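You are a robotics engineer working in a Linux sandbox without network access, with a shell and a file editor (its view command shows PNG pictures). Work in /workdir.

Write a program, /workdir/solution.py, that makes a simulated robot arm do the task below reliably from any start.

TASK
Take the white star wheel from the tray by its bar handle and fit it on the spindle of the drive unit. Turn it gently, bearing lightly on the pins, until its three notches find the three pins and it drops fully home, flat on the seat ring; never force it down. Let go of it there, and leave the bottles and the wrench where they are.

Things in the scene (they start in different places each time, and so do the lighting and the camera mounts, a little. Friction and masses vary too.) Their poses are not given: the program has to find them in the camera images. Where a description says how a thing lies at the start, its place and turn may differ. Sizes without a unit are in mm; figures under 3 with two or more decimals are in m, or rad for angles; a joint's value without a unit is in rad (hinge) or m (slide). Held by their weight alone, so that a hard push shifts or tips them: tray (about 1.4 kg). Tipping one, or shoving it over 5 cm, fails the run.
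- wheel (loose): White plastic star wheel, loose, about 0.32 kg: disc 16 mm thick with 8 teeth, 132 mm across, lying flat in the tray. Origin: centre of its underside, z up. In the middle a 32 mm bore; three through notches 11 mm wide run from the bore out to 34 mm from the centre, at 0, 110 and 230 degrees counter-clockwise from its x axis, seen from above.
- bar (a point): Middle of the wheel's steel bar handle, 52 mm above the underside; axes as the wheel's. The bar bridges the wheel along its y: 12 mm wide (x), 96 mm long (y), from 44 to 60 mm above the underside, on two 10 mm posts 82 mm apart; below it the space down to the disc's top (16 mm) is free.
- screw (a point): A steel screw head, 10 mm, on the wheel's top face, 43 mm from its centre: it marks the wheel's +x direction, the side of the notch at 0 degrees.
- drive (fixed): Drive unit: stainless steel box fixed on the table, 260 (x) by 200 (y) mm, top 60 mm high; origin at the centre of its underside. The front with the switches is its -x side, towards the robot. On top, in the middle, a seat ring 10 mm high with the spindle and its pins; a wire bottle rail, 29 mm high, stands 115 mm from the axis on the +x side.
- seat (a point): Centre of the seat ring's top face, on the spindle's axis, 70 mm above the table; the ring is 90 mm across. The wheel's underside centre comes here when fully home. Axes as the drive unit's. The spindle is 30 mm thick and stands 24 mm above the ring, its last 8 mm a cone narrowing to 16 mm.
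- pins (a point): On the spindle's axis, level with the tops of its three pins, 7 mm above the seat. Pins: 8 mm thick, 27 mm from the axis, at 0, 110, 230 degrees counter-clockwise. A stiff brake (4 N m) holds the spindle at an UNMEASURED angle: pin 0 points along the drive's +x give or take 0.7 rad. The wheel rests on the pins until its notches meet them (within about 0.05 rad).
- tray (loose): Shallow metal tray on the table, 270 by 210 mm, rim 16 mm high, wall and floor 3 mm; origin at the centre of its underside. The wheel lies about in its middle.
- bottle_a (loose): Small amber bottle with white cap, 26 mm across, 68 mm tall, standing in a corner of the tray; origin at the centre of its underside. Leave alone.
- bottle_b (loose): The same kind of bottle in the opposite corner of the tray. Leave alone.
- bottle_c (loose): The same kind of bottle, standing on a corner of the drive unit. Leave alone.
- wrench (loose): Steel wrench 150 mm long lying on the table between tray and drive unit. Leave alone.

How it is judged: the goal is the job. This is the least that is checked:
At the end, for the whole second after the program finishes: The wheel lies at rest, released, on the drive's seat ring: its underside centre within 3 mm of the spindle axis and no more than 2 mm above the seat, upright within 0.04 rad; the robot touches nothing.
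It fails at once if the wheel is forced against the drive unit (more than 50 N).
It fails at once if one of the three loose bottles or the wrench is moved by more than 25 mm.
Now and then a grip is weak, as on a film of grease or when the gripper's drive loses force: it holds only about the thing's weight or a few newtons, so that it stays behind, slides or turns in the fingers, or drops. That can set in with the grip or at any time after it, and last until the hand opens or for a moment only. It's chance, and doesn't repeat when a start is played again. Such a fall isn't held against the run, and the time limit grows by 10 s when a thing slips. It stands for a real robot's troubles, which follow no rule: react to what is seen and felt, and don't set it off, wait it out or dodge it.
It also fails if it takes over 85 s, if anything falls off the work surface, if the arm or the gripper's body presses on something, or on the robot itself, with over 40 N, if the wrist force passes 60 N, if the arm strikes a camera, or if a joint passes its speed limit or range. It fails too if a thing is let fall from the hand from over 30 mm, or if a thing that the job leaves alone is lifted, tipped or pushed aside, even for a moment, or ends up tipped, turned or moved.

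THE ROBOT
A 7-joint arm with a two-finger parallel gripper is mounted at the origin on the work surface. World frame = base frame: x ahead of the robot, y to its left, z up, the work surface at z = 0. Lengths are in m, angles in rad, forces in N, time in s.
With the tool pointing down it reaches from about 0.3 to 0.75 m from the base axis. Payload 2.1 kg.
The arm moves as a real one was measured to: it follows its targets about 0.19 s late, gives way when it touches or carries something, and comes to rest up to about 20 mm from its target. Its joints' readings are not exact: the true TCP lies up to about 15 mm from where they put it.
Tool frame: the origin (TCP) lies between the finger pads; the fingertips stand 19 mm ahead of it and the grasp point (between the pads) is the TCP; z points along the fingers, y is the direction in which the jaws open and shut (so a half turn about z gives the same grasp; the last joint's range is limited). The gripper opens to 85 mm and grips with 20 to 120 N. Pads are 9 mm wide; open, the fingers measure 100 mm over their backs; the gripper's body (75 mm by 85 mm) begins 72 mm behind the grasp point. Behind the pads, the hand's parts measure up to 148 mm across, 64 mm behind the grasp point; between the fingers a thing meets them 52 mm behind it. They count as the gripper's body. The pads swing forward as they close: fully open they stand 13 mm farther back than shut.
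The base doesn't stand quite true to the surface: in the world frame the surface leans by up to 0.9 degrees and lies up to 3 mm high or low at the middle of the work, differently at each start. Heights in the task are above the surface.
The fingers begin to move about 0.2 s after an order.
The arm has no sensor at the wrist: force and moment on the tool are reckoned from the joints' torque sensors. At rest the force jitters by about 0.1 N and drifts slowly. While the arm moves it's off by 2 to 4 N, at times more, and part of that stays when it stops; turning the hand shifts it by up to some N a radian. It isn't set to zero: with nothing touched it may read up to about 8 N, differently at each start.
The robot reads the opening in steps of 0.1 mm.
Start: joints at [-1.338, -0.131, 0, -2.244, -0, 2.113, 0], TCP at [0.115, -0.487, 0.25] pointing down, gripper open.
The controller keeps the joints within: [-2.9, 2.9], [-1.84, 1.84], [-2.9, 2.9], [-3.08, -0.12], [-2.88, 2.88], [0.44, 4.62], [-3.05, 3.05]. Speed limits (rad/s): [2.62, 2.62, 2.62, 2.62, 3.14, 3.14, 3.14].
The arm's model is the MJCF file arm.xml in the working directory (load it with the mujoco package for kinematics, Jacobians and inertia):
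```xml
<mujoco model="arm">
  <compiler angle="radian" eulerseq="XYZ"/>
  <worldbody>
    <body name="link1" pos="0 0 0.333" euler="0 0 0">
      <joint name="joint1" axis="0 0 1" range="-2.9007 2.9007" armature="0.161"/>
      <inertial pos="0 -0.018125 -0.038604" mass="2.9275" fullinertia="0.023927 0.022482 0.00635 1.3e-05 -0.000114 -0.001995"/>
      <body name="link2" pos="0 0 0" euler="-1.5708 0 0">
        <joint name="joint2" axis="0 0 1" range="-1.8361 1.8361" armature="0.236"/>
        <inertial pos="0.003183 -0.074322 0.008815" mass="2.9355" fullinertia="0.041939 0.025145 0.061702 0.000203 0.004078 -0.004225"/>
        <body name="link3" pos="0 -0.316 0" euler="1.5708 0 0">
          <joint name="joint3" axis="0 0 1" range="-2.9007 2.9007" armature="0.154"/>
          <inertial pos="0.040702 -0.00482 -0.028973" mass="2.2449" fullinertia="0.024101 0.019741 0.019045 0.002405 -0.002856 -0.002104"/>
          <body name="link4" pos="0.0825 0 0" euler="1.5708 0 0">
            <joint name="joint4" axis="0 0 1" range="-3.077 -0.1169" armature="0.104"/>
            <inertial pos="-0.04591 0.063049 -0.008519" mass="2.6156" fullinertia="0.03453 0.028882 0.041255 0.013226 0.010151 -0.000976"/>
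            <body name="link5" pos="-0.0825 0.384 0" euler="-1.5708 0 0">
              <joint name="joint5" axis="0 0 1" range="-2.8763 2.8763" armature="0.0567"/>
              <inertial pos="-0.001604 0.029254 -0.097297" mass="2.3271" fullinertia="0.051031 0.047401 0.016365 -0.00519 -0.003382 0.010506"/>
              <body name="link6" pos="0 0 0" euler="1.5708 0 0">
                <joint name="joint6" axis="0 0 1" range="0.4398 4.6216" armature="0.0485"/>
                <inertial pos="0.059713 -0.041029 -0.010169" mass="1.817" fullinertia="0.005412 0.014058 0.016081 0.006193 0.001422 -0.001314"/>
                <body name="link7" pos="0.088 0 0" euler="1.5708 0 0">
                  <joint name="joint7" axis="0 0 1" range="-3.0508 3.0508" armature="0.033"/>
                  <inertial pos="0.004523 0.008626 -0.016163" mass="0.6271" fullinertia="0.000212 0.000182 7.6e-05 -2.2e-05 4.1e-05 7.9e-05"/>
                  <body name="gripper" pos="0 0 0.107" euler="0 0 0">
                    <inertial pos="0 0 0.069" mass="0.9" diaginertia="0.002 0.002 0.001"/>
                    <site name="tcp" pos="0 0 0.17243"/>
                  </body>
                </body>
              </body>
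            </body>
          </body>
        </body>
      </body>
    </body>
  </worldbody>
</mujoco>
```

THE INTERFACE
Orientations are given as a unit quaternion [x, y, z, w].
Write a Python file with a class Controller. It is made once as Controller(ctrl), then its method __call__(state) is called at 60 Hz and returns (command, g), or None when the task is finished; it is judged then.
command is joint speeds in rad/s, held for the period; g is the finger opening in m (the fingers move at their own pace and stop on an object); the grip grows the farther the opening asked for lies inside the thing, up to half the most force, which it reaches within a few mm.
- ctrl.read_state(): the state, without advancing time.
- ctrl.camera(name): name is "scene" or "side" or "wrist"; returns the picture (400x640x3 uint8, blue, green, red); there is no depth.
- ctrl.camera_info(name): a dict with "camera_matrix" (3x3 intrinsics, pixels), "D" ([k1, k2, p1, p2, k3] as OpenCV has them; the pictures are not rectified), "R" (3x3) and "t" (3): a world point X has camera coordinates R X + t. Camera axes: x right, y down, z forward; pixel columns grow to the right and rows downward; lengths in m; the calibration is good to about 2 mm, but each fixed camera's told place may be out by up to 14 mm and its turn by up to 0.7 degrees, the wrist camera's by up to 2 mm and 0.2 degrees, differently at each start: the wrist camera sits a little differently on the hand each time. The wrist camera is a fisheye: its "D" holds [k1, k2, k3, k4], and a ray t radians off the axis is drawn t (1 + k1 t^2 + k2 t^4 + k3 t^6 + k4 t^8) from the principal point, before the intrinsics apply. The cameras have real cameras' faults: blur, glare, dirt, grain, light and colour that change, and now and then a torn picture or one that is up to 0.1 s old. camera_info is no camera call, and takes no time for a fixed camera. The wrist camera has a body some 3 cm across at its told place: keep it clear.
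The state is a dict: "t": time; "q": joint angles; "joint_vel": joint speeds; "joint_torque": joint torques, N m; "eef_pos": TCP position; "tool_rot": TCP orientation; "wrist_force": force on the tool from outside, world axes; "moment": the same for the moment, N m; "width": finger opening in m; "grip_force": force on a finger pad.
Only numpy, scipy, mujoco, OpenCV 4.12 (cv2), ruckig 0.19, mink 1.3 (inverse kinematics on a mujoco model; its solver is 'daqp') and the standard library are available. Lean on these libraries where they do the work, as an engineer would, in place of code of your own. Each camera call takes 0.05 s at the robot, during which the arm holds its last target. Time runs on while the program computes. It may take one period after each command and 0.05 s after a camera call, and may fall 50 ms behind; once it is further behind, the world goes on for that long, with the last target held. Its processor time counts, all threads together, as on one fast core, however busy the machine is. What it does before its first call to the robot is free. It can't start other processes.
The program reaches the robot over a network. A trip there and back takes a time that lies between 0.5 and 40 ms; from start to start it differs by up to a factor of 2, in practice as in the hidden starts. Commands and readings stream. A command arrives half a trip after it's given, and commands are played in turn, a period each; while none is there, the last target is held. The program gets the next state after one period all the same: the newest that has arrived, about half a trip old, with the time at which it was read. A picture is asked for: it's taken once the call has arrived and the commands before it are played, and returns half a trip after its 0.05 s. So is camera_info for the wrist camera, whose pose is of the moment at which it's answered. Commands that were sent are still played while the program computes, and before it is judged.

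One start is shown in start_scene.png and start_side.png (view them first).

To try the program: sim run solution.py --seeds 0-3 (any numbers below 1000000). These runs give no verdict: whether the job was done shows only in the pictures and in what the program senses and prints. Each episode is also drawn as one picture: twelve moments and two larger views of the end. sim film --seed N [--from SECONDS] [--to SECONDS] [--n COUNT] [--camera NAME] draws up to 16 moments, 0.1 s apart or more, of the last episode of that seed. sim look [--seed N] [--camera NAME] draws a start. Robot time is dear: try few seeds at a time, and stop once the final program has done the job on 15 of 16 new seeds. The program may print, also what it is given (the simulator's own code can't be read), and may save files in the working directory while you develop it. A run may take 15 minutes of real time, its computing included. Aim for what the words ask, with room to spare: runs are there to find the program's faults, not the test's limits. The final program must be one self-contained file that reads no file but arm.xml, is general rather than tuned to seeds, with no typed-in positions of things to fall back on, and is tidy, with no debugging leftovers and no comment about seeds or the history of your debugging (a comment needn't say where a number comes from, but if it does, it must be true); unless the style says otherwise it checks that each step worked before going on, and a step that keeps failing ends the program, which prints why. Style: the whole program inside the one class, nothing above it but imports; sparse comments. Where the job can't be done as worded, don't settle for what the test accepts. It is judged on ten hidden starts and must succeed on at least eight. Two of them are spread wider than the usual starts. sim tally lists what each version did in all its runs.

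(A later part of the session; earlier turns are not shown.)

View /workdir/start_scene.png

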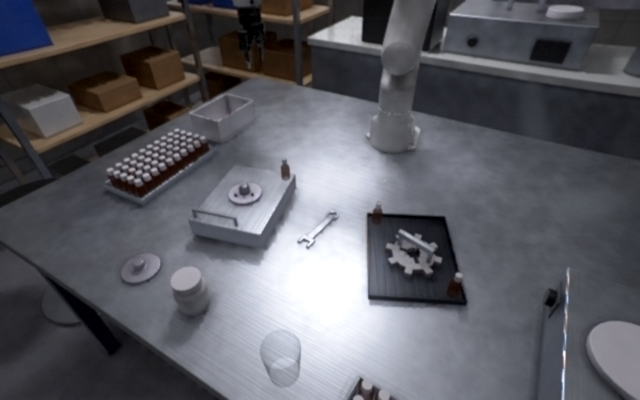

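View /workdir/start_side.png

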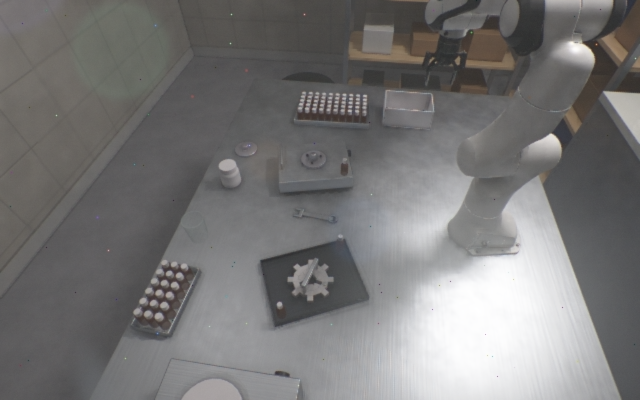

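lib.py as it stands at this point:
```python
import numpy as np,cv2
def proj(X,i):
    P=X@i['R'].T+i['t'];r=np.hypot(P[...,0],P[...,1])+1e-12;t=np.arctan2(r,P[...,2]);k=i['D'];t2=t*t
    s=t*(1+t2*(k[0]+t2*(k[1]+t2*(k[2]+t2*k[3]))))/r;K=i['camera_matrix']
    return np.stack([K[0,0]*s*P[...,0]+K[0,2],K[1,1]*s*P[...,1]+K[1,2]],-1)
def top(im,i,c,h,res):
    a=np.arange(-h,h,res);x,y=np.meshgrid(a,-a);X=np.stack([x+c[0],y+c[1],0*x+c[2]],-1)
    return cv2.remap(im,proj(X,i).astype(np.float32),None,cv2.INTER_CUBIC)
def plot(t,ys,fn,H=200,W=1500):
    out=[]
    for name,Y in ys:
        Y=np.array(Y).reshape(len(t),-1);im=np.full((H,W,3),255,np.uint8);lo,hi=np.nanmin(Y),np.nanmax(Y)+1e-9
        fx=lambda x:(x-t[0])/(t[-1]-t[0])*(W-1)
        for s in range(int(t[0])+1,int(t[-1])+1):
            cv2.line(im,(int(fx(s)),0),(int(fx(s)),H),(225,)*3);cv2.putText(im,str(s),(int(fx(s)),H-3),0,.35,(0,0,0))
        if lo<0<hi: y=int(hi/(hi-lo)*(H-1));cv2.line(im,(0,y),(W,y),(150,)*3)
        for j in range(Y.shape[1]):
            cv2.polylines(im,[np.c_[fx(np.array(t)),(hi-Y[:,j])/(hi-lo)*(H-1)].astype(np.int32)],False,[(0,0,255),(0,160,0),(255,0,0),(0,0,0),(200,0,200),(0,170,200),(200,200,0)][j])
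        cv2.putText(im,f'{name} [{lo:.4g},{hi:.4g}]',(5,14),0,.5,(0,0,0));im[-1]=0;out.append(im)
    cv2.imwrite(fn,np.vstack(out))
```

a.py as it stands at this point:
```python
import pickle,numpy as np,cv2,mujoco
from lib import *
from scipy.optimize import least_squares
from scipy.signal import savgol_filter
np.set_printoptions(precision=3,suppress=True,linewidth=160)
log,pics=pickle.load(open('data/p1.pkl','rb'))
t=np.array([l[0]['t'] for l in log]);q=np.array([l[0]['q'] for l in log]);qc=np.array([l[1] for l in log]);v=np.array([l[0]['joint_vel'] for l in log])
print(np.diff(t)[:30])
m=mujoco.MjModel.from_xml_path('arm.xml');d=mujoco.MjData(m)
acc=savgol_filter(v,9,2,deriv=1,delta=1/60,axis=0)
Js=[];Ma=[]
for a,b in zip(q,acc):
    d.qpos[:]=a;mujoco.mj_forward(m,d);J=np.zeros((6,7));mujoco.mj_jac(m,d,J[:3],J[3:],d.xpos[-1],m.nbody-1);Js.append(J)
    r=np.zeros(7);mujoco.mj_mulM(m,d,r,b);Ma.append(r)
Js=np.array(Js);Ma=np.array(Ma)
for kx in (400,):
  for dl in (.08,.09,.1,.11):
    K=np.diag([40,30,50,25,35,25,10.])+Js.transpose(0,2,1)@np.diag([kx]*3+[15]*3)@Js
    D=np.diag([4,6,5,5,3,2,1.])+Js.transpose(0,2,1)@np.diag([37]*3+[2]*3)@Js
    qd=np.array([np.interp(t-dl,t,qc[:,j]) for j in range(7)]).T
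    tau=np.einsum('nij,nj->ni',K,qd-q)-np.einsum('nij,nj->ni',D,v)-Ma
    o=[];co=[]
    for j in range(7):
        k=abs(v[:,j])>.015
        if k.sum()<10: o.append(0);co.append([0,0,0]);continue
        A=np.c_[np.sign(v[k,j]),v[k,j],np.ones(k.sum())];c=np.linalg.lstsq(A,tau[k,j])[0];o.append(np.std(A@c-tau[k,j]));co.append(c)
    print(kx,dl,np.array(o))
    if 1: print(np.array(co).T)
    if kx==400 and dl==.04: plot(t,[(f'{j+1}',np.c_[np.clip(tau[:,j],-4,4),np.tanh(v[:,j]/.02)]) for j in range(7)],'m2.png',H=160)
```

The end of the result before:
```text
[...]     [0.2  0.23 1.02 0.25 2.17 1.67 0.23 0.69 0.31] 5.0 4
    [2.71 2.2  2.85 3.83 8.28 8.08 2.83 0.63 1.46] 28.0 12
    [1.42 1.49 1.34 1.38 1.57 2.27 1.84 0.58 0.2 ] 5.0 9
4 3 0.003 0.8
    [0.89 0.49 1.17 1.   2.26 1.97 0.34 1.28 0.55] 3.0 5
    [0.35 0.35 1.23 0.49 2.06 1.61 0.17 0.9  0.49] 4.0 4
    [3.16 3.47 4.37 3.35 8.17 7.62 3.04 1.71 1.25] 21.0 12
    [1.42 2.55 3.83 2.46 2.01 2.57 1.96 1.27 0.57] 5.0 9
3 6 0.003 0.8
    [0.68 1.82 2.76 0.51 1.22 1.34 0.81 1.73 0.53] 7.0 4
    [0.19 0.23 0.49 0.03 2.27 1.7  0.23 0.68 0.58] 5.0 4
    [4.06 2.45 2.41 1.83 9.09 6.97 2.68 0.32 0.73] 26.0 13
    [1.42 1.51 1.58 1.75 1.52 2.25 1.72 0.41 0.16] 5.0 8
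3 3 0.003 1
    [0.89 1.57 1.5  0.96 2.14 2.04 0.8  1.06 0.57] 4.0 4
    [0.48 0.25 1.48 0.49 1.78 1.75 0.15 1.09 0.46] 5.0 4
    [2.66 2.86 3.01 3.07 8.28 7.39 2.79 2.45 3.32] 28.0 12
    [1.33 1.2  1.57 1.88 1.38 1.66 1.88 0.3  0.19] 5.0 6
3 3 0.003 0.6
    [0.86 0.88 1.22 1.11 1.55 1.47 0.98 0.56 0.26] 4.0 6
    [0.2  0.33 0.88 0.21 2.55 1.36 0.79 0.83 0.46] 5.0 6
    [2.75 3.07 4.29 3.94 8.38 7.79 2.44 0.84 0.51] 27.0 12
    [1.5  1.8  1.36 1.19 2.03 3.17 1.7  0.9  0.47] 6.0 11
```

```bash
cd /workdir; cat > a.py <<'E'
import pickle,numpy as np,cv2
from lib import *
log,pics=pickle.load(open('data/p1.pkl','rb'))
o=[]
for k,(u,v) in [(2,(638-450,287)),(3,(1087-900,278)),(4,(1530-1350,285))]:
    tag,im,i,st,p,y=pics[k]
    c=(.583+(u-225)*.0004,-.099-(v-225)*.0004,.019)
    C=-i['R'].T@i['t'];c=C+(np.array(c)-C)*.977
    a=top(im,i,c,.07,.0002);a=cv2.normalize(a,None,0,255,cv2.NORM_MINMAX)
    a=cv2.warpAffine(a,cv2.getRotationMatrix2D((350,350),-24,1),(700,700))
    for r in (16,34,50,66): cv2.circle(a,(350,350),r*5,(0,0,255),1)
    o.append(a)
cv2.imwrite('m.png',np.hstack(o))
E
python a.py; python -c "
import mink,inspect,ruckig
print(inspect.signature(mink.solve_ik),inspect.signature(mink.FrameTask.__init__),inspect.signature(mink.PostureTask.__init__),inspect.signature(mink.ConfigurationLimit.__init__))"
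```

View /workdir/m.png

```text
(configuration: mink.configuration.Configuration, tasks: Sequence[mink.tasks.task.BaseTask], dt: float, solver: str, damping: float = 1e-12, safety_break: bool = False, limits: Optional[Sequence[mink.limits.limit.Limit]] = None, constraints: Optional[Sequence[mink.tasks.task.Task]] = None, **kwargs) -> numpy.ndarray (self, frame_name: 'str | int', frame_type: 'str', position_cost: 'npt.ArrayLike', orientation_cost: 'npt.ArrayLike', gain: 'float' = 1.0, lm_damping: 'float' = 0.0) (self, model: 'mujoco.MjModel', cost: 'npt.ArrayLike', gain: 'float' = 1.0, lm_damping: 'float' = 0.0) (self, model: mujoco._structs.MjModel, gain: float = 0.95, min_distance_from_limits: float = 0.0)
```

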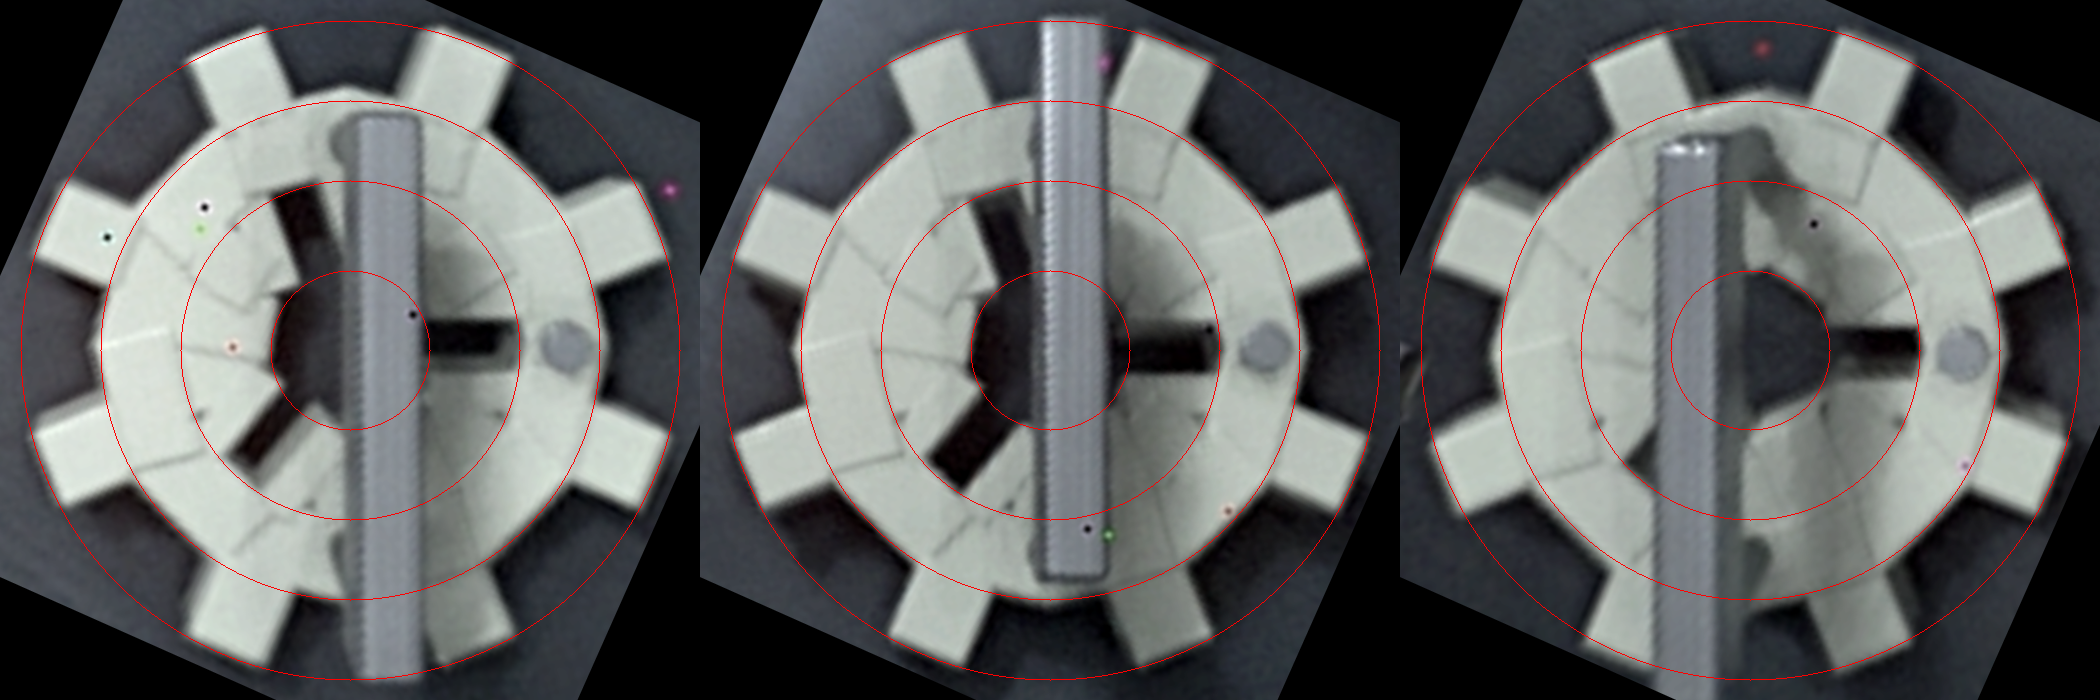

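```bash
cd /workdir; cat > solution.py <<'E'
from collections import deque
from types import SimpleNamespace

import cv2
import mink
import mujoco
import numpy as np
import ruckig
from scipy.spatial.transform import Rotation


class Controller:
    """Fits the star wheel on the spindle, guided by the wrist camera. Poses are 4x4 matrices."""

    DT = 1 / 60
    # Servo model of the arm: joint and flange springs and dampers, joint friction, delay in periods.
    KQ, KX = np.diag([40., 30, 50, 25, 35, 25, 10]), np.diag([400.] * 3 + [15.] * 3)
    DQ, DX = np.diag([4., 6, 5, 5, 3, 2, 1]), np.diag([37.] * 3 + [2.] * 3)
    FRICTION = 0.85 * np.array([0.85, 1.2, 0.9, 0.9, 0.8, 0.8, 0.42])
    DELAY = 6
    MAX_JOINT_SPEED = 0.7 * np.array([2.62] * 4 + [3.14] * 3)
    DOWN = np.diag([1., -1, -1])

    OPEN, AJAR, SHUT = 0.085, 0.045, 0.0
    BAR_Z, DISC_Z, TRAY_Z, SEAT_Z, PIN_Z, SPINDLE_Z = 0.052, 0.016, 0.003, 0.070, 0.007, 0.024
    PIN_ANGLES = np.radians([0, 110, 230])
    CLEARANCE = 0.135  # TCP height over the seat at which the carried wheel clears the bottles
    LEAD = 0.16        # the wheel is set on the pins this far short of their seen angle
    PRESS = 0.009      # target depth below a contact; the arm's give makes it about 5 N
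    FORCE_LIMIT = 16.0
    OUTLINE, HANDLE, MARKS, RING, PINS = range(5)

    def __init__(self, ctrl):
        cv2.setNumThreads(1)
        self.ctrl = ctrl
        self.model = mujoco.MjModel.from_xml_path('arm.xml')
        self.config = mink.Configuration(self.model)
        self.tcp_task = mink.FrameTask('tcp', 'site', 1.0, 0.5)
        self.elbow_task = mink.PostureTask(self.model, [0, 0, 0.01, 0, 0, 0, 0], gain=0.05)
        self.elbow_task.set_target(np.zeros(7))
        self.limits = [mink.ConfigurationLimit(self.model, min_distance_from_limits=0.07)]
        self.planner = ruckig.Ruckig(6, self.DT)
        self.plan, self.step = ruckig.InputParameter(6), ruckig.OutputParameter(6)
        self.plan.synchronization = ruckig.Synchronization.Phase
        self.wheel_edges, self.seat_edges = self.wheel_model(), self.seat_model()
        self.opening = self.OPEN
        self.compliant = False
        self.arrived = True
        self.program = None

    def __call__(self, state):
        self.state = state
        self.tool = self.pose(state['eef_pos'], Rotation.from_quat(state['tool_rot']).as_matrix())
        if self.program is None:
            self.start_servo()
            self.program = self.job()
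        self.forces.append(state['wrist_force'])
        try:
            next(self.program)
        except StopIteration:
            return None
        except RuntimeError as reason:
            print('Giving up:', reason)
            return None
        return self.servo(), self.opening

    # ---------------------------------------------------------------- the job

    def job(self):
        wheel = yield from self.survey(with_seat=True)
        yield from self.inspect_seat(wheel)
        for attempt in range(6):
            if attempt and self.state['t'] > 78:
                raise RuntimeError('no time is left for another try')
            wheel = yield from self.inspect_wheel(wheel)
            if self.is_home(wheel):
                self.report('the wheel is home and released')
                return
            if (yield from self.pick(wheel)) and (yield from self.carry()):
                yield from self.fit_on_spindle()
            wheel = yield from self.let_go()
        raise RuntimeError('the wheel is still not home after repeated tries')

    def survey(self, with_seat=False):
        """Finds the wheel, and the seat if asked, from high above the arm's working area."""
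        for azimuth in (0, -0.4, 0.4):
            yield from self.travel(self.level(0.6 * np.array([np.cos(azimuth), np.sin(azimuth), 0.55]), azimuth),
                                   clearance=0.25, tolerance=0.01)
            view = yield from self.look()
            if with_seat:
                self.seat = self.find_seat(view, [0.52, 0, self.SEAT_Z], (0.34, 0.56))
            wheel = self.find_wheel(view, [0.52, 0], (0.4, 0.6), (self.TRAY_Z, self.SEAT_Z))
            if wheel is not None and self.seat is not None:
                return wheel
        raise RuntimeError('cannot find the ' + ('seat' if self.seat is None else 'wheel lying handle up'))

    def inspect_seat(self, wheel):
        """Measures seat and pins with the hand turned as it will be later, so that its errors cancel."""
        for _ in range(5):
            side = self.choose_side(wheel)
            yield from self.travel(self.viewpoint(self.seat, side, 0.04))
            seat = self.find_seat((yield from self.look()), self.seat[:3, 3], (0.1, 0.1))
            if seat is not None:
                distance, angle = self.difference(seat, self.seat)
                self.seat = seat
                if distance < 0.02 and angle < 0.3:
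                    self.side = side
                    return
        raise RuntimeError('cannot make out the pins on the seat')

    def inspect_wheel(self, wheel):
        for _ in range(5):
            if wheel is None:
                wheel = yield from self.survey()
            if self.wrist_turn(wheel, self.side) > 2.9 or self.on_spindle(wheel):
                self.side = self.choose_side(wheel, keep=self.side)
            yield from self.travel(self.viewpoint(wheel, self.side, 0.045 if self.on_spindle(wheel) else 0.06))
            view = yield from self.look()
            expected, wheel = wheel, self.find_wheel(view, wheel[:2, 3], (0.13, 0.13), (wheel[2, 3],))
            if wheel is not None:
                distance, angle = self.difference(wheel, expected)
                if self.is_home(wheel) or (distance < 0.025 and angle < 0.3):
                    return wheel
        raise RuntimeError('cannot get a steady view of the wheel')

    def pick(self, wheel):
        if self.tilt(wheel) > 0.8 or not 0.28 < np.hypot(*wheel[:2, 3]) < 0.8:
            raise RuntimeError('the wheel lies where its bar cannot be reached')
        self.held = np.linalg.inv(self.grip(self.side))
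        grasp = wheel @ self.grip(self.side)
        self.opening = self.AJAR
        yield from self.move(grasp @ self.pose([0, 0, -0.035]), 0.15)
        yield from self.settle(0.003)
        rest = self.force()
        if (yield from self.move(grasp, 0.06, until=lambda: self.force()[2] - rest[2] > self.FORCE_LIMIT)):
            return self.report('the fingers met something on the way to the bar')
        yield from self.settle(0.002)
        self.compliant, self.opening = True, self.SHUT
        yield from self.wait(1.5, until=lambda: self.state['grip_force'] > 15)
        yield from self.wait(0.3)
        if not self.holding():
            return self.report('the fingers missed the bar')
        self.rebase()
        self.compliant = False
        rest = self.force()
        raised = self.shifted(self.tool, 0.035)
        if (yield from self.move(raised, 0.08, until=lambda: rest[2] - self.force()[2] > 25)):
            return self.report('the wheel is caught on something')
        yield from self.wait(0.3)
        expected = self.held
        if not (yield from self.check_hold()):
            return self.report('the wheel did not come along')
        distance, angle = self.difference(self.held, expected)
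        if distance > 0.007 or angle > 0.12:
            yield from self.set_down()
            return self.report('the wheel slid in the fingers')
        return True

    def carry(self):
        """Brings the wheel to just above the spindle, centred and short of the pins' angle."""
        yield from self.travel(self.placing(self.SPINDLE_Z + 0.03, -self.LEAD), speed=0.28, tolerance=0.004,
                               until=lambda: not self.holding())
        for _ in range(3):
            before = self.held
            if not (yield from self.check_hold()):
                return self.report('the wheel slipped on the way')
            yield from self.move(self.placing(self.SPINDLE_Z + 0.008, -self.LEAD), 0.08)
            yield from self.settle(0.001)
            distance, angle = self.difference(self.held, before)
            if distance < 0.003 and angle < 0.04:
                break
        return self.holding()

    def fit_on_spindle(self):
        rest = self.force()

        def trouble():
            return self.force()[2] - rest[2] > self.FORCE_LIMIT or not self.holding()

        def height():
            return (self.tool @ self.held)[2, 3] - self.seat[2, 3]

        def lower():
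            self.compliant = self.compliant or height() < self.SPINDLE_Z
            return trouble()

        yield from self.move(self.placing(self.PIN_Z - self.PRESS, -self.LEAD), 0.025, until=lower)
        self.compliant = True
        yield from self.wait(0.4)
        if height() > self.PIN_Z + 0.005:
            yield from self.feel_for_bore(lambda: trouble() or height() < self.PIN_Z + 0.004)
        if not (yield from self.check_hold()):
            return self.report('the wheel slipped at the spindle')
        if height() > self.PIN_Z + 0.005:
            return self.report('the bore does not go over the spindle')

        # Bear on the pins about the axis that the bore has found, and turn until the wheel sinks.
        top = self.tool[2, 3]
        self.rebase(depth=self.PRESS)
        bearing = self.reference()
        centre = self.pose((self.tool @ self.held)[:3, 3])
        for turn in (self.LEAD + 0.22, -0.2):
            goal = centre @ self.spin(turn) @ np.linalg.inv(centre) @ bearing
            if (yield from self.move(goal, 0.01, 0.11, until=lambda: trouble() or top - self.tool[2, 3] > 0.002)):
                break
        else:
            return self.report('the notches did not find the pins')
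        if trouble():
            return self.report('turning stopped: too much force, or no grip')
        self.rebase(depth=self.PRESS)
        goal = self.reference()
        goal[2, 3] = top - self.PIN_Z - self.PRESS
        yield from self.move(goal, 0.02, until=trouble)
        yield from self.wait(0.5)
        self.report(f'the hand sank {1000 * (top - self.tool[2, 3]):.1f} mm with the wheel')

    def feel_for_bore(self, done):
        start = self.reference()
        for angle in np.arange(9) * np.pi / 3:
            goal = self.pose([0.01 * np.cos(angle), 0.01 * np.sin(angle), 0]) @ start
            if (yield from self.move(goal, 0.04, until=done)):
                break
        yield from self.wait(0.4)

    def set_down(self):
        rest = self.force()
        self.compliant = True
        goal = self.reference()
        goal[2, 3] = self.seat[2, 3] - self.SEAT_Z + 0.02
        yield from self.move(goal, 0.04, until=lambda: not self.holding() or self.force()[2] - rest[2] > 10
                             or self.tool[2, 3] - self.reference()[2, 3] > 0.018)

    def let_go(self):
        """Takes the load off, opens and backs away. Returns where the wheel should lie, if known."""
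        wheel = self.tool @ self.held
        if self.compliant:
            self.rebase()
            yield from self.wait(0.3)
        if not self.holding() and not self.on_spindle(wheel) and wheel[2, 3] > self.seat[2, 3]:
            wheel = None
        self.opening = self.AJAR
        yield from self.wait(1.0, until=lambda: self.state['width'] > 0.03)
        self.compliant = False
        yield from self.move(self.reference() @ self.pose([0, 0, -0.04]), 0.12, near=0.005)
        self.opening = self.OPEN
        return wheel

    def check_hold(self):
        """Measures the wheel in the hand. If it is gripped but cannot be made out, sets it down."""
        for _ in range(2):
            if not self.holding():
                return False
            view = yield from self.look()
            wheel = self.find_held(view)
            if wheel is not None:
                self.held = np.linalg.inv(view.tool) @ wheel
                return self.holding()
        yield from self.set_down()
        return False

    def holding(self):
        return 0.008 < self.state['width'] < 0.022

    def on_spindle(self, wheel):
        offset = wheel[:3, 3] - self.seat[:3, 3]
        return np.hypot(*offset[:2]) < 0.015 and abs(offset[2]) < 0.04

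    def is_home(self, wheel):
        offset = wheel[:3, 3] - self.seat[:3, 3]
        return (np.hypot(*offset[:2]) < 0.006 and abs(offset[2]) < self.PIN_Z / 2 and self.tilt(wheel) < 0.07
                and abs(self.wrap(self.heading(wheel) - self.heading(self.seat))) < 0.12)

    def report(self, text):
        print(f"{self.state['t']:5.1f} s: {text}")
        return False

    # ---------------------------------------------------------------- poses

    @staticmethod
    def pose(position, rotation=np.eye(3)):
        matrix = np.eye(4)
        matrix[:3, :3], matrix[:3, 3] = rotation, position
        return matrix

    @staticmethod
    def rotation(vector):
        return Rotation.from_rotvec(vector).as_matrix()

    @staticmethod
    def wrap(angle):
        return (angle + np.pi) % (2 * np.pi) - np.pi

    @staticmethod
    def heading(pose):
        return np.arctan2(pose[1, 0], pose[0, 0])

    @staticmethod
    def tilt(pose):
        return np.arccos(np.clip(pose[2, 2], -1, 1))

    @staticmethod
    def difference(a, b):
        return np.linalg.norm(a[:3, 3] - b[:3, 3]), Rotation.from_matrix(a[:3, :3].T @ b[:3, :3]).magnitude()

    def spin(self, angle):
        return self.pose([0, 0, 0], self.rotation([0, 0, angle]))

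    def shifted(self, pose, rise):
        return self.pose([0, 0, rise]) @ pose

    def level(self, position, yaw):
        return self.pose(position, self.rotation([0, 0, yaw]) @ self.DOWN)

    def grip(self, side):
        """The tool's pose on the bar, in the wheel's frame; side is +1 or -1."""
        return self.level([0, 0, self.BAR_Z], side * np.pi / 2)

    def viewpoint(self, thing, side, rise):
        return thing @ self.grip(side) @ self.pose([0.035, 0, -rise])

    def placing(self, height, turn):
        return self.shifted(self.seat @ self.spin(turn), height) @ np.linalg.inv(self.held)

    def wrist_turn(self, thing, side):
        return abs(self.wrap(self.heading(thing) + side * np.pi / 2 - np.arctan2(thing[1, 3], thing[0, 3])))

    def choose_side(self, wheel, keep=None):
        """Of the two ways to hold the bar, the one that keeps the last joint farther from its stops."""
        need = {side: max(self.wrist_turn(wheel, side), self.wrist_turn(self.seat, side) + 0.2) for side in (1, -1)}
        return keep if keep and need[keep] < 2.9 else min(need, key=need.get)

    # ---------------------------------------------------------------- motion

    def start_servo(self):
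        q = np.array(self.state['q'])
        self.config.update(q)
        self.sent = q.copy()
        self.history = deque([q] * (self.DELAY + 1), self.DELAY + 1)
        self.forces = deque(maxlen=6)
        self.speed, self.error, self.bias, self.slip = np.zeros((4, 7))
        self.plan.current_position = self.coordinates(self.tool)
        self.aim(self.tool, 0.1, 1.0)

    def coordinates(self, pose):
        """Position, yaw (within half a turn of the arm's azimuth) and lean of a tool pose."""
        axis = np.cross([0, 0, -1.], pose[:3, 2])
        lean = axis / np.sinc(np.arccos(np.clip(-pose[2, 2], -1, 1)) / np.pi)
        azimuth = np.arctan2(pose[1, 3], pose[0, 3])
        yaw = azimuth + self.wrap(self.heading(self.rotation(-lean) @ pose[:3, :3]) - azimuth)
        return np.r_[pose[:3, 3], yaw, lean[:2]]

    def reference(self):
        c = self.plan.current_position
        return self.pose(c[:3], self.rotation([c[4], c[5], 0]) @ self.rotation([0, 0, c[3]]) @ self.DOWN)

    def aim(self, goal, speed, turn_speed):
        target = self.coordinates(goal)
        yaw = self.plan.current_position[3]
        nearest = yaw + self.wrap(target[3] - yaw)
        if abs(nearest - np.arctan2(target[1], target[0])) < np.pi + 0.2:
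            target[3] = nearest
        self.plan.target_position = target
        self.plan.max_velocity = [speed] * 3 + [turn_speed, 0.6, 0.6]
        self.plan.max_acceleration = [0.7] * 3 + [3.0, 1.5, 1.5]
        self.plan.max_jerk = [4.0] * 3 + [15.0, 8.0, 8.0]
        self.arrived = False

    def rebase(self, depth=0.0):
        """Takes the place where the hand is as its target, less a depth that sets the bearing force."""
        self.plan.current_position = self.plan.target_position = (
            np.r_[self.tool[:2, 3], self.tool[2, 3] - depth,
                  self.plan.current_position[3] + self.wrap(self.coordinates(self.tool)[3] - self.plan.current_position[3]),
                  self.coordinates(self.tool)[4:]])
        self.plan.current_velocity = self.plan.current_acceleration = [0.0] * 6
        self.jumped = True

    def servo(self):
        """Joint speeds that make the soft, sticky arm follow the planned pose."""
        self.arrived = self.planner.update(self.plan, self.step) == ruckig.Result.Finished
        self.step.pass_to_input(self.plan)
        self.tcp_task.set_target(mink.SE3.from_matrix(self.reference()))
        for _ in range(2):
            self.config.integrate_inplace(mink.solve_ik(self.config, [self.tcp_task, self.elbow_task], self.DT,
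                                                        'daqp', damping=1e-6, limits=self.limits), self.DT)
        q = self.config.q
        if getattr(self, 'jumped', False):
            self.history.extend([q] * (self.DELAY + 1))
            self.speed, self.error, self.jumped = np.zeros(7), q - self.state['q'], False
        speed = (q - self.history[-1]) / self.DT
        self.history.append(q)
        error = self.history[0] - self.state['q']

        jacobian, inertial = np.zeros((6, 7)), np.zeros(7)
        mujoco.mj_jacBody(self.model, self.config.data, jacobian[:3], jacobian[3:], self.model.nbody - 1)
        mujoco.mj_makeM(self.model, self.config.data)
        mujoco.mj_mulM(self.model, self.config.data, inertial, (speed - self.speed) / self.DT)
        stiffness = self.KQ + jacobian.T @ self.KX @ jacobian
        damping = self.DQ + jacobian.T @ self.DX @ jacobian
        self.slip += speed * self.DT / 0.001
        if not self.compliant:
            stuck = np.abs(self.state['joint_vel']) < 0.004
            self.slip += 3.0 * self.DT * stuck * np.clip(error / 0.003, -1, 1)
            self.bias += 2.5 * (stiffness @ error * self.DT + damping @ (error - self.error))
            self.bias = np.clip(self.bias, -8 * self.FRICTION, 8 * self.FRICTION)
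        self.slip = np.clip(self.slip, -1, 1)
        self.speed, self.error = speed, error

        torque = self.FRICTION * self.slip + self.bias + damping @ speed + inertial
        target = np.clip(q + np.linalg.solve(stiffness, torque), *(self.model.jnt_range + [0.01, -0.01]).T)
        command = np.clip((target - self.sent) / self.DT, -self.MAX_JOINT_SPEED, self.MAX_JOINT_SPEED)
        self.sent += command * self.DT
        return command

    def force(self):
        return np.mean(self.forces, axis=0)

    def wait(self, seconds, until=lambda: False):
        for _ in range(round(seconds / self.DT)):
            if until():
                return
            yield

    def move(self, goal, speed, turn_speed=1.3, until=lambda: False, near=0.0):
        """Returns True if it was cut short by until()."""
        self.aim(goal, speed, turn_speed)
        while not self.arrived and self.difference(self.reference(), goal)[0] + (self.turn_left() > 0.3) >= near:
            if until():
                self.plan.target_position = self.plan.current_position
                return True
            yield
        return False

    def turn_left(self):
        return abs(self.plan.target_position[3] - self.plan.current_position[3])

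    def settle(self, tolerance):
        def there():
            distance, angle = self.difference(self.tool, self.reference())
            return distance < tolerance and angle < 8 * tolerance and np.abs(self.state['joint_vel']).max() < 0.02

        yield from self.wait(0.15)
        yield from self.wait(1.5, until=there)

    def travel(self, goal, speed=0.35, clearance=None, tolerance=0.004, until=lambda: False):
        """Moves up, across and down, or straight if the goal is close by."""
        here = self.reference()
        legs = [(goal, 0.0)]
        if np.linalg.norm(goal[:2, 3] - here[:2, 3]) > 0.06:
            clearance = clearance or self.seat[2, 3] + self.CLEARANCE
            legs = [(self.shifted(p, clearance - p[2, 3]), near)
                    for p, near in ((here, 0.015), (goal, 0.03)) if p[2, 3] < clearance - 0.005] + legs
        for pose, near in legs:
            if (yield from self.move(pose, speed, until=until, near=near)):
                yield from self.wait(0.8)
                return
        yield from self.settle(tolerance)

    # ---------------------------------------------------------------- edge models

    @staticmethod
    def line(a, b, z, wall, part):
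        """Edge points with outward normals, for an outline that runs counter-clockwise."""
        a, b = np.array(a), np.array(b)
        length = np.linalg.norm(b - a)
        normal = np.array([b[1] - a[1], a[0] - b[0]]) / length
        count = max(2, round(length / 0.0025))
        return [[*(a + (b - a) * (i + 0.5) / count), z, *normal, 0, wall, part] for i in range(count)]

    @staticmethod
    def circle(centre, radius, z, wall, part):
        angles = np.linspace(0, 2 * np.pi, max(16, round(radius * 2500)), endpoint=False)
        return [[centre[0] + radius * c, centre[1] + radius * s, z, c, s, 0, wall, part]
                for c, s in zip(np.cos(angles), np.sin(angles))]

    def wheel_model(self):
        rows = []

        def path(corners, angle, z, wall, part):
            corners = np.array(corners) / 1000 @ self.rotation([0, 0, angle])[:2, :2].T
            for a, b in zip(corners, corners[1:]):
                rows.extend(self.line(a, b, z, wall, part))

        for k in range(8):
            path([(52, -8.6), (66, -8.6), (66, 8.6), (52, 8.6)], (k + 0.5) * np.pi / 4, self.DISC_Z, 0.016, self.OUTLINE)
            gap = [(50, -9), (50, 9)] if k % 2 else [(49.4, -9), (51.8, 0), (49.4, 9)]
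            path(gap, k * np.pi / 4, self.DISC_Z, 0.016, self.OUTLINE)
        path([(6, -48), (6, 48), (-6, 48), (-6, -48), (6, -48)], 0, 0.060, 0.016, self.HANDLE)
        for angle in self.PIN_ANGLES:
            path([(17, 5.5), (34, 5.5), (34, -5.5), (17, -5.5)], angle, self.DISC_Z, 0.016, self.MARKS)
        rows += self.circle((0.043, 0), 0.005, self.DISC_Z + 0.001, 0.001, self.MARKS)
        return np.array(rows)

    def seat_model(self):
        rows = self.circle((0, 0), 0.045, 0, 0.010, self.RING)
        for angle in self.PIN_ANGLES:
            rows += self.circle(0.027 * np.array([np.cos(angle), np.sin(angle)]), 0.004, self.PIN_Z, self.PIN_Z, self.PINS)
        return np.array(rows)

    # ---------------------------------------------------------------- vision

    def look(self):
        """The median of three wrist pictures, which removes torn frames and some grain."""
        yield from self.wait(0.1)
        frames = [self.ctrl.camera('wrist').mean(axis=2, dtype=np.float32) for _ in range(3)]
        info, state = self.ctrl.camera_info('wrist'), self.ctrl.read_state()
        return self.make_view(frames, info, state)

    def make_view(self, frames, info, state):
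        grey = np.median(frames, axis=0)
        smooth = cv2.medianBlur(grey, 3)
        grey = cv2.GaussianBlur(np.sqrt(np.where(np.abs(grey - smooth) > 20, smooth, grey) + 4), (0, 0), 0.7)
        gradient = cv2.merge([cv2.Scharr(grey, -1, 1, 0), cv2.Scharr(grey, -1, 0, 1)]) / 32
        return SimpleNamespace(
            grey=grey, gradient=gradient, floor=0.03 + 2 * float(np.median(np.linalg.norm(gradient[:260:2, 100:540:2], axis=2))),
            K=info['camera_matrix'], D=info['D'], R=info['R'], t=info['t'], eye=-info['R'].T @ info['t'],
            width=state['width'], tool=self.pose(state['eef_pos'], Rotation.from_quat(state['tool_rot']).as_matrix()))

    @staticmethod
    def project(view, pose, points):
        """Pixels of a thing's points, and their derivatives by its turn and shift in world axes."""
        pixels, jacobian = cv2.fisheye.projectPoints((points @ (view.R @ pose[:3, :3]).T)[None], np.zeros(3),
                                                     view.R @ pose[:3, 3] + view.t, view.K, view.D)
        return pixels[0], (jacobian[:, 8:14].reshape(-1, 3) @ view.R).reshape(-1, 2, 6)

    @staticmethod
    def sample(image, pixels):
        return cv2.remap(image, pixels.astype(np.float32), None, cv2.INTER_LINEAR)

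    def visible_edges(self, view, pose, edges):
        """Pixels, image normals, derivatives, weights and parts of the edges that the camera sees."""
        points, normals, wall, part = edges[:, :3].copy(), edges[:, 3:6], edges[:, 6], edges[:, 7]
        eye = pose[:3, :3].T @ (view.eye - pose[:3, 3])
        rays = eye - points
        wall_pixels = view.K[0, 0] * wall * np.sum(normals * rays, axis=1) / np.sum(rays * rays, axis=1)
        # Where a wall faces the camera, a dark part's outline is its foot; a thin pale wall blurs into its rim.
        dark = (part == self.HANDLE) | (part == self.PINS)
        points[:, 2] -= wall * (wall_pixels > 0) * np.where(dark, 1, 0.5 * (wall_pixels < 2.5))
        weight = np.where(~dark & (wall_pixels > 1), 0.3, 1.0)
        rays = eye - points

        seen = np.ones(len(points), bool)
        for z in (0.022, 0.033, 0.044, 0.052, 0.060):
            x, y = np.abs(points[:, :2] + rays[:, :2] * ((z - points[:, 2]) / rays[:, 2])[:, None]).T
            behind = (x < 0.0075) & (y < 0.0495) if z > 0.04 else np.hypot(x, y - 0.041) < 0.007
            seen &= ~(behind & ((part == self.OUTLINE) | (part == self.MARKS)))
        # The fingers lie in the tool's y-z plane, between the camera and what is beyond them.
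        in_tool = np.linalg.inv(view.tool) @ pose
        start = in_tool[:3, :3] @ eye + in_tool[:3, 3]
        ahead = -rays @ in_tool[:3, :3].T
        share = (-0.011 - start[0]) / np.maximum(ahead[:, 0], 1e-6)
        _, y, z = (start + ahead * share[:, None]).T
        gap = np.abs(y) - view.width / 2
        seen &= ~((share < 1) & ((z < -0.04) | ((gap > -0.004) & (z < 0.024) & ((gap < 0.014) | (z < -0.005)))))

        pixels, jacobian = self.project(view, pose, points)
        along = np.einsum('nij,nj->ni', jacobian[:, :, 3:], np.cross([0, 0, 1.], normals) @ pose[:3, :3].T)
        across = along[:, ::-1] * [-1, 1] / np.linalg.norm(along, axis=1)[:, None]
        seen &= np.all((pixels > 4) & (pixels < np.array(view.grey.shape[::-1]) - 5), axis=1)
        return pixels[seen], across[seen], jacobian[seen], weight[seen], part[seen]

    def score(self, view, pose, edges):
        """How well the picture's edges agree with each part of the model, from 0 to 1."""
        pixels, across, _, weight, part = self.visible_edges(view, pose, edges)
        if not len(pixels):
            return np.zeros(5)
        gradient = self.sample(view.gradient, pixels[None])[0]
        square, normal = np.sum(gradient ** 2, axis=1), np.sum(gradient * across, axis=1)
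        match = (2 * normal ** 2 - square) / (square + view.floor ** 2)
        match = np.where(part == self.PINS, normal / np.sqrt(square + 4 * view.floor ** 2), match)
        part = part.astype(int)
        return np.bincount(part, weight * match, 5) / np.maximum(np.bincount(part, weight, 5), 15)

    def refine(self, view, pose, edges, reaches=(5, 3, 2, 1.5, 1.5), level=False):
        """Moves the model onto the nearest strong edges; a reach is a search width in pixels."""
        damping = np.diag(1 / np.array([0.15] * 3 + [0.02] * 3) ** 2)
        for reach in reaches:
            pixels, across, jacobian, weight, _ = self.visible_edges(view, pose, edges)
            if len(pixels) < 20:
                break
            steps = np.arange(-1.5 * reach, 1.5 * reach + 0.01, 0.25)
            gradient = self.sample(view.gradient, pixels[:, None] + steps[:, None] * across[:, None])
            strength = np.einsum('nkj,nj->nk', gradient, across) ** 2
            strength = np.maximum(2 * strength - np.sum(gradient ** 2, axis=2), 0)
            best = np.argmax(strength * np.exp(-(steps / reach) ** 2), axis=1)
            window = strength ** 2 * (np.abs(steps - steps[best][:, None]) < 1.1) + 1e-12
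            offset = window @ steps / window.sum(axis=1)
            peak = strength[np.arange(len(best)), best]
            weight = weight * peak / (peak + view.floor ** 2)
            rows = np.einsum('ni,nij->nj', across, jacobian)
            prior, pull = np.zeros(6), np.zeros(6)
            if level:
                prior[:2], pull[:3] = 1 / 0.003 ** 2, np.cross(pose[:3, 2], [0, 0, 1])
            delta = np.zeros(6)
            for _ in range(3):
                w = weight / (1 + ((offset - rows @ delta) / (0.4 * reach)) ** 2)
                delta = np.linalg.solve(rows.T * w @ rows + damping + np.diag(prior), rows.T @ (w * offset) + prior * pull)
            pose = self.pose(pose[:3, 3] + delta[3:], self.rotation(delta[:3]) @ pose[:3, :3])
        return pose

    def scan(self, view, planes, half, edges, yaws, count):
        """Slides an outline over the picture as rectified on each plane; returns the best places."""
        cell, radius = 0.002, 36
        size = (2 * np.array(half) / cell).astype(int)
        templates = []
        for yaw in yaws:
            turn = self.rotation([0, 0, yaw])[:2, :2]
            angle = 2 * (np.arctan2(edges[:, 4], edges[:, 3]) + yaw)
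            column, row = np.round(edges[:, :2] @ turn.T / cell + radius).astype(int).T
            template = np.zeros((2 * radius + 1, 2 * radius + 1, 2), np.float32)
            np.add.at(template, (row, column), np.c_[np.cos(angle), np.sin(angle)])
            templates.append(cv2.GaussianBlur(template, (0, 0), 0.7))
        found = []
        for plane in planes:
            grid = plane[:3, [0, 1, 3]] @ np.array([[cell, 0, -half[0]], [0, cell, -half[1]], [0, 0, 1]])
            homography = view.R @ grid + np.outer(view.t, [0, 0, 1])
            maps = cv2.fisheye.initUndistortRectifyMap(view.K, view.D, np.linalg.inv(homography), np.eye(3),
                                                       size.tolist(), cv2.CV_32FC1)
            flat = cv2.GaussianBlur(cv2.remap(view.grey, *maps, cv2.INTER_LINEAR, borderMode=cv2.BORDER_REPLICATE), (0, 0), 0.6)
            gx, gy = cv2.Scharr(flat, -1, 1, 0) / 32, cv2.Scharr(flat, -1, 0, 1) / 32
            field = cv2.merge([gx * gx - gy * gy, 2 * gx * gy]) / (gx * gx + gy * gy + view.floor ** 2)[..., None]
            match = np.array([cv2.matchTemplate(field, template, cv2.TM_CCORR) for template in templates])
            best = match.max(axis=0)
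            for _ in range(count):
                _, value, _, (column, row) = cv2.minMaxLoc(best)
                cv2.circle(best, (column, row), 10, -1e9, -1)
                offset = [(column + radius) * cell - half[0], (row + radius) * cell - half[1], -edges[0, 2]]
                found.append((value, plane @ self.pose(offset) @ self.spin(yaws[match[:, row, column].argmax()])))
        return [pose for _, pose in sorted(found, key=lambda item: -item[0])[:count]]

    def find_seat(self, view, centre, half):
        ring = self.seat_edges[self.seat_edges[:, 7] == self.RING]
        pins = self.seat_edges[self.seat_edges[:, 7] == self.PINS]
        planes = [self.shifted(self.pose(centre), rise) for rise in (-0.012, 0, 0.012)]
        best, best_score = None, 0.25
        for pose in self.scan(view, planes, half, ring, [0], 8 if half[0] > 0.2 else 2):
            pose = self.refine(view, pose, ring, (3, 2, 1.5), level=True)
            if not 0.28 < np.hypot(*pose[:2, 3]) < 0.8 or abs(pose[2, 3] - self.SEAT_Z) > 0.05:
                continue
            pose = max((pose @ self.spin(a) for a in np.arange(0, 2 * np.pi, 0.06)),
                       key=lambda p: self.score(view, p, pins)[self.PINS])
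            pose = self.refine(view, pose, self.seat_edges, (2, 1.5, 1.5), level=True)
            score = np.sqrt(np.prod(np.maximum(self.score(view, pose, self.seat_edges)[self.RING:], 0)))
            if score > best_score:
                best, best_score = self.pose(pose[:3, 3]) @ self.spin(self.heading(pose)), score
        self.last_score = best_score
        return best

    def best_wheel(self, view, poses):
        poses = [self.refine(view, pose, self.wheel_edges) for pose in poses]
        scores = [self.score(view, pose, self.wheel_edges) @ [0.5, 0.25, 0.25, 0, 0] for pose in poses]
        return max(scores), poses[np.argmax(scores)]

    def find_wheel(self, view, centre, half, heights):
        outline = self.wheel_edges[self.wheel_edges[:, 7] == self.OUTLINE]
        inner = self.wheel_edges[self.wheel_edges[:, 7] != self.OUTLINE]

        def search(planes, half, count):
            poses = []
            for pose in self.scan(view, planes, half, outline, np.arange(8) * np.pi / 32, count):
                pose = self.refine(view, pose, outline, (4, 3, 2))
                turns = [self.refine(view, pose @ self.spin(k * np.pi / 4), self.wheel_edges, (4, 2)) for k in range(8)]
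                pose = max(turns, key=lambda p: self.score(view, p, inner).sum())
                poses += [pose, pose @ self.spin(np.pi)]
            return self.best_wheel(view, poses)

        planes = [self.pose([*centre, z + self.DISC_Z + rise]) for z in heights for rise in (-0.01, 0.01)]
        score, wheel = search(planes, half, 1)
        if score < 0.55:
            leans = [[0, 0, 0]] + [[size * np.cos(a), size * np.sin(a), 0] for size in (0.3, 0.6)
                                   for a in np.arange(8) * np.pi / 4]
            ray = wheel[:3, 3] - view.eye
            planes = [self.pose(view.eye + ray * (z - view.eye[2]) / ray[2], self.rotation(lean))
                      for z in (0.025, 0.05, 0.075, 0.1) for lean in leans]
            score, wheel = max((score, wheel), search(planes, (0.11, 0.11), 4), key=lambda item: item[0])
        self.last_score = score
        return wheel if score > 0.38 else None

    def find_held(self, view):
        score, wheel = self.best_wheel(view, [view.tool @ self.held])
        if score < 0.55:
            slips = [self.pose([x, 0, z], self.rotation([0, swing, 0])) for x in (-0.008, 0, 0.008)
                     for z in (-0.01, 0, 0.012) for swing in (-0.4, -0.2, 0, 0.2, 0.4)]
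            poses = [self.refine(view, view.tool @ slip @ self.held, self.wheel_edges, (8, 5)) for slip in slips]
            poses.sort(key=lambda p: -self.score(view, p, self.wheel_edges).sum())
            score, wheel = self.best_wheel(view, poses[:4] + [wheel])
        self.last_score = score
        return wheel if score > 0.38 else None
E
cat > vis.py <<'E'
import numpy as np,cv2
from scipy.spatial.transform import Rotation as Ro
def overlay(c,im,view,items,S=3,half=90):
    big=cv2.resize(np.clip(im*(230/np.percentile(im,99)),0,255).astype(np.uint8),None,fx=S,fy=S,interpolation=cv2.INTER_CUBIC);ce=np.array([320,200])
    for pose,e in items:
        if pose is None: continue
        px,ac,_,w,part=c.visible_edges(view,pose,e)
        if len(px): ce=px.mean(0)
        for p,a,ww in zip(px,ac,w): cv2.circle(big,tuple(((p+.5)*S).astype(int)),1,(0,0,255) if ww==1 else (0,255,255),-1)
    if half is None: return big
    return cv2.getRectSubPix(big,(2*half*S,2*half*S),tuple(map(float,ce*S)))
def d(T): return None if T is None else np.r_[T[:3,3]*1000,np.arctan2(T[1,0],T[0,0]),T[:2,2]].round(3)
def grid(o,n):
    while len(o)%n:o.append(o[0]*0)
    return np.vstack([np.hstack(o[i:i+n]) for i in range(0,len(o),n)])
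E
cat > a.py <<'E'
import pickle,time
from vis import *
from solution import Controller
np.set_printoptions(precision=3,suppress=True,linewidth=160)
c=Controller(None)
log,pics=pickle.load(open('data/p1.pkl','rb'));o=[]
for tag,im,i,st,p,y in pics[:11]:
    v=c.make_view([im.mean(2,dtype=np.float32)],i,st)
    if tag!='drive':
        t=time.time();w=c.find_wheel(v,[.52,0],(.4,.6),(.003,.07)) if tag=='over' else c.find_wheel(v,[.58,-.11],(.13,.13),(.003,))
        print('W',d(w),c.last_score,w is not None and c.score(v,w,c.wheel_edges),v.floor,time.time()-t);o.append(overlay(c,im,v,[(w,c.wheel_edges)],half=75))
    if tag!='wheel':
        t=time.time();w=c.find_seat(v,[.52,0,.07],(.34,.56)) if tag=='over' else c.find_seat(v,[.52,.21,.07],(.1,.1))
        print('S',d(w),c.last_score,w is not None and c.score(v,w,c.seat_edges),time.time()-t);o.append(overlay(c,im,v,[(w,c.seat_edges)],half=75))
cv2.imwrite('m.png',grid(o,4))
E
python a.py
```

View /workdir/m.png

```text
W [ 573.706 -122.583   16.386   -1.948   -0.044    0.055] 0.4569187737758808 [0.674 0.109 0.37  0.    0.   ] 0.13683408379554748 7.644590139389038
S [517.3   205.223  63.644  -0.326   0.      0.   ] 0.8852971392295076 [0.    0.    0.    0.929 0.844] 0.8124287128448486
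W [ 567.759 -124.782    8.403    0.415   -0.041    0.037] 0.8305263427119802 [0.925 0.648 0.824 0.    0.   ] 0.13758528113365173 0.2693510055541992
W [ 566.99  -122.344    7.97     0.417   -0.027    0.028] 0.8268084703894788 [0.937 0.596 0.838 0.    0.   ] 0.1383860546350479 0.2882540225982666
W [ 567.76  -120.824    7.74     0.418   -0.002   -0.013] 0.8468062056719138 [0.93  0.66  0.867 0.    0.   ] 0.12386005997657776 0.2901949882507324
W [ 565.446 -121.565    8.42     0.415    0.002    0.022] 0.8285006386889915 [0.935 0.628 0.816 0.    0.   ] 0.1419036227464676 0.2384796142578125
S [515.203 206.46   69.168  -0.322   0.      0.   ] 0.8949367942230675 [0.    0.    0.    0.942 0.851] 0.12817120552062988
S [513.866 208.017  70.037  -0.321   0.      0.   ] 0.8908721201418154 [0.    0.    0.    0.934 0.85 ] 0.1310577392578125
S [516.589 208.628  70.342  -0.322   0.      0.   ] 0.8646705545665658 [0.    0.    0.    0.944 0.792] 0.12965750694274902
S [516.413 211.502  69.986  -0.315   0.      0.   ] 0.7921936716878814 [0.    0.    0.    0.872 0.719] 0.14722609519958496
S [516.598 211.535  70.079  -0.315   0.      0.   ] 0.841873875621211 [0.    0.    0.    0.878 0.807] 0.1449122428894043
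S [516.582 211.506  70.302  -0.312   0.      0.   ] 0.7847472934756432 [0.    0.    0.    0.873 0.705] 0.14270496368408203
```

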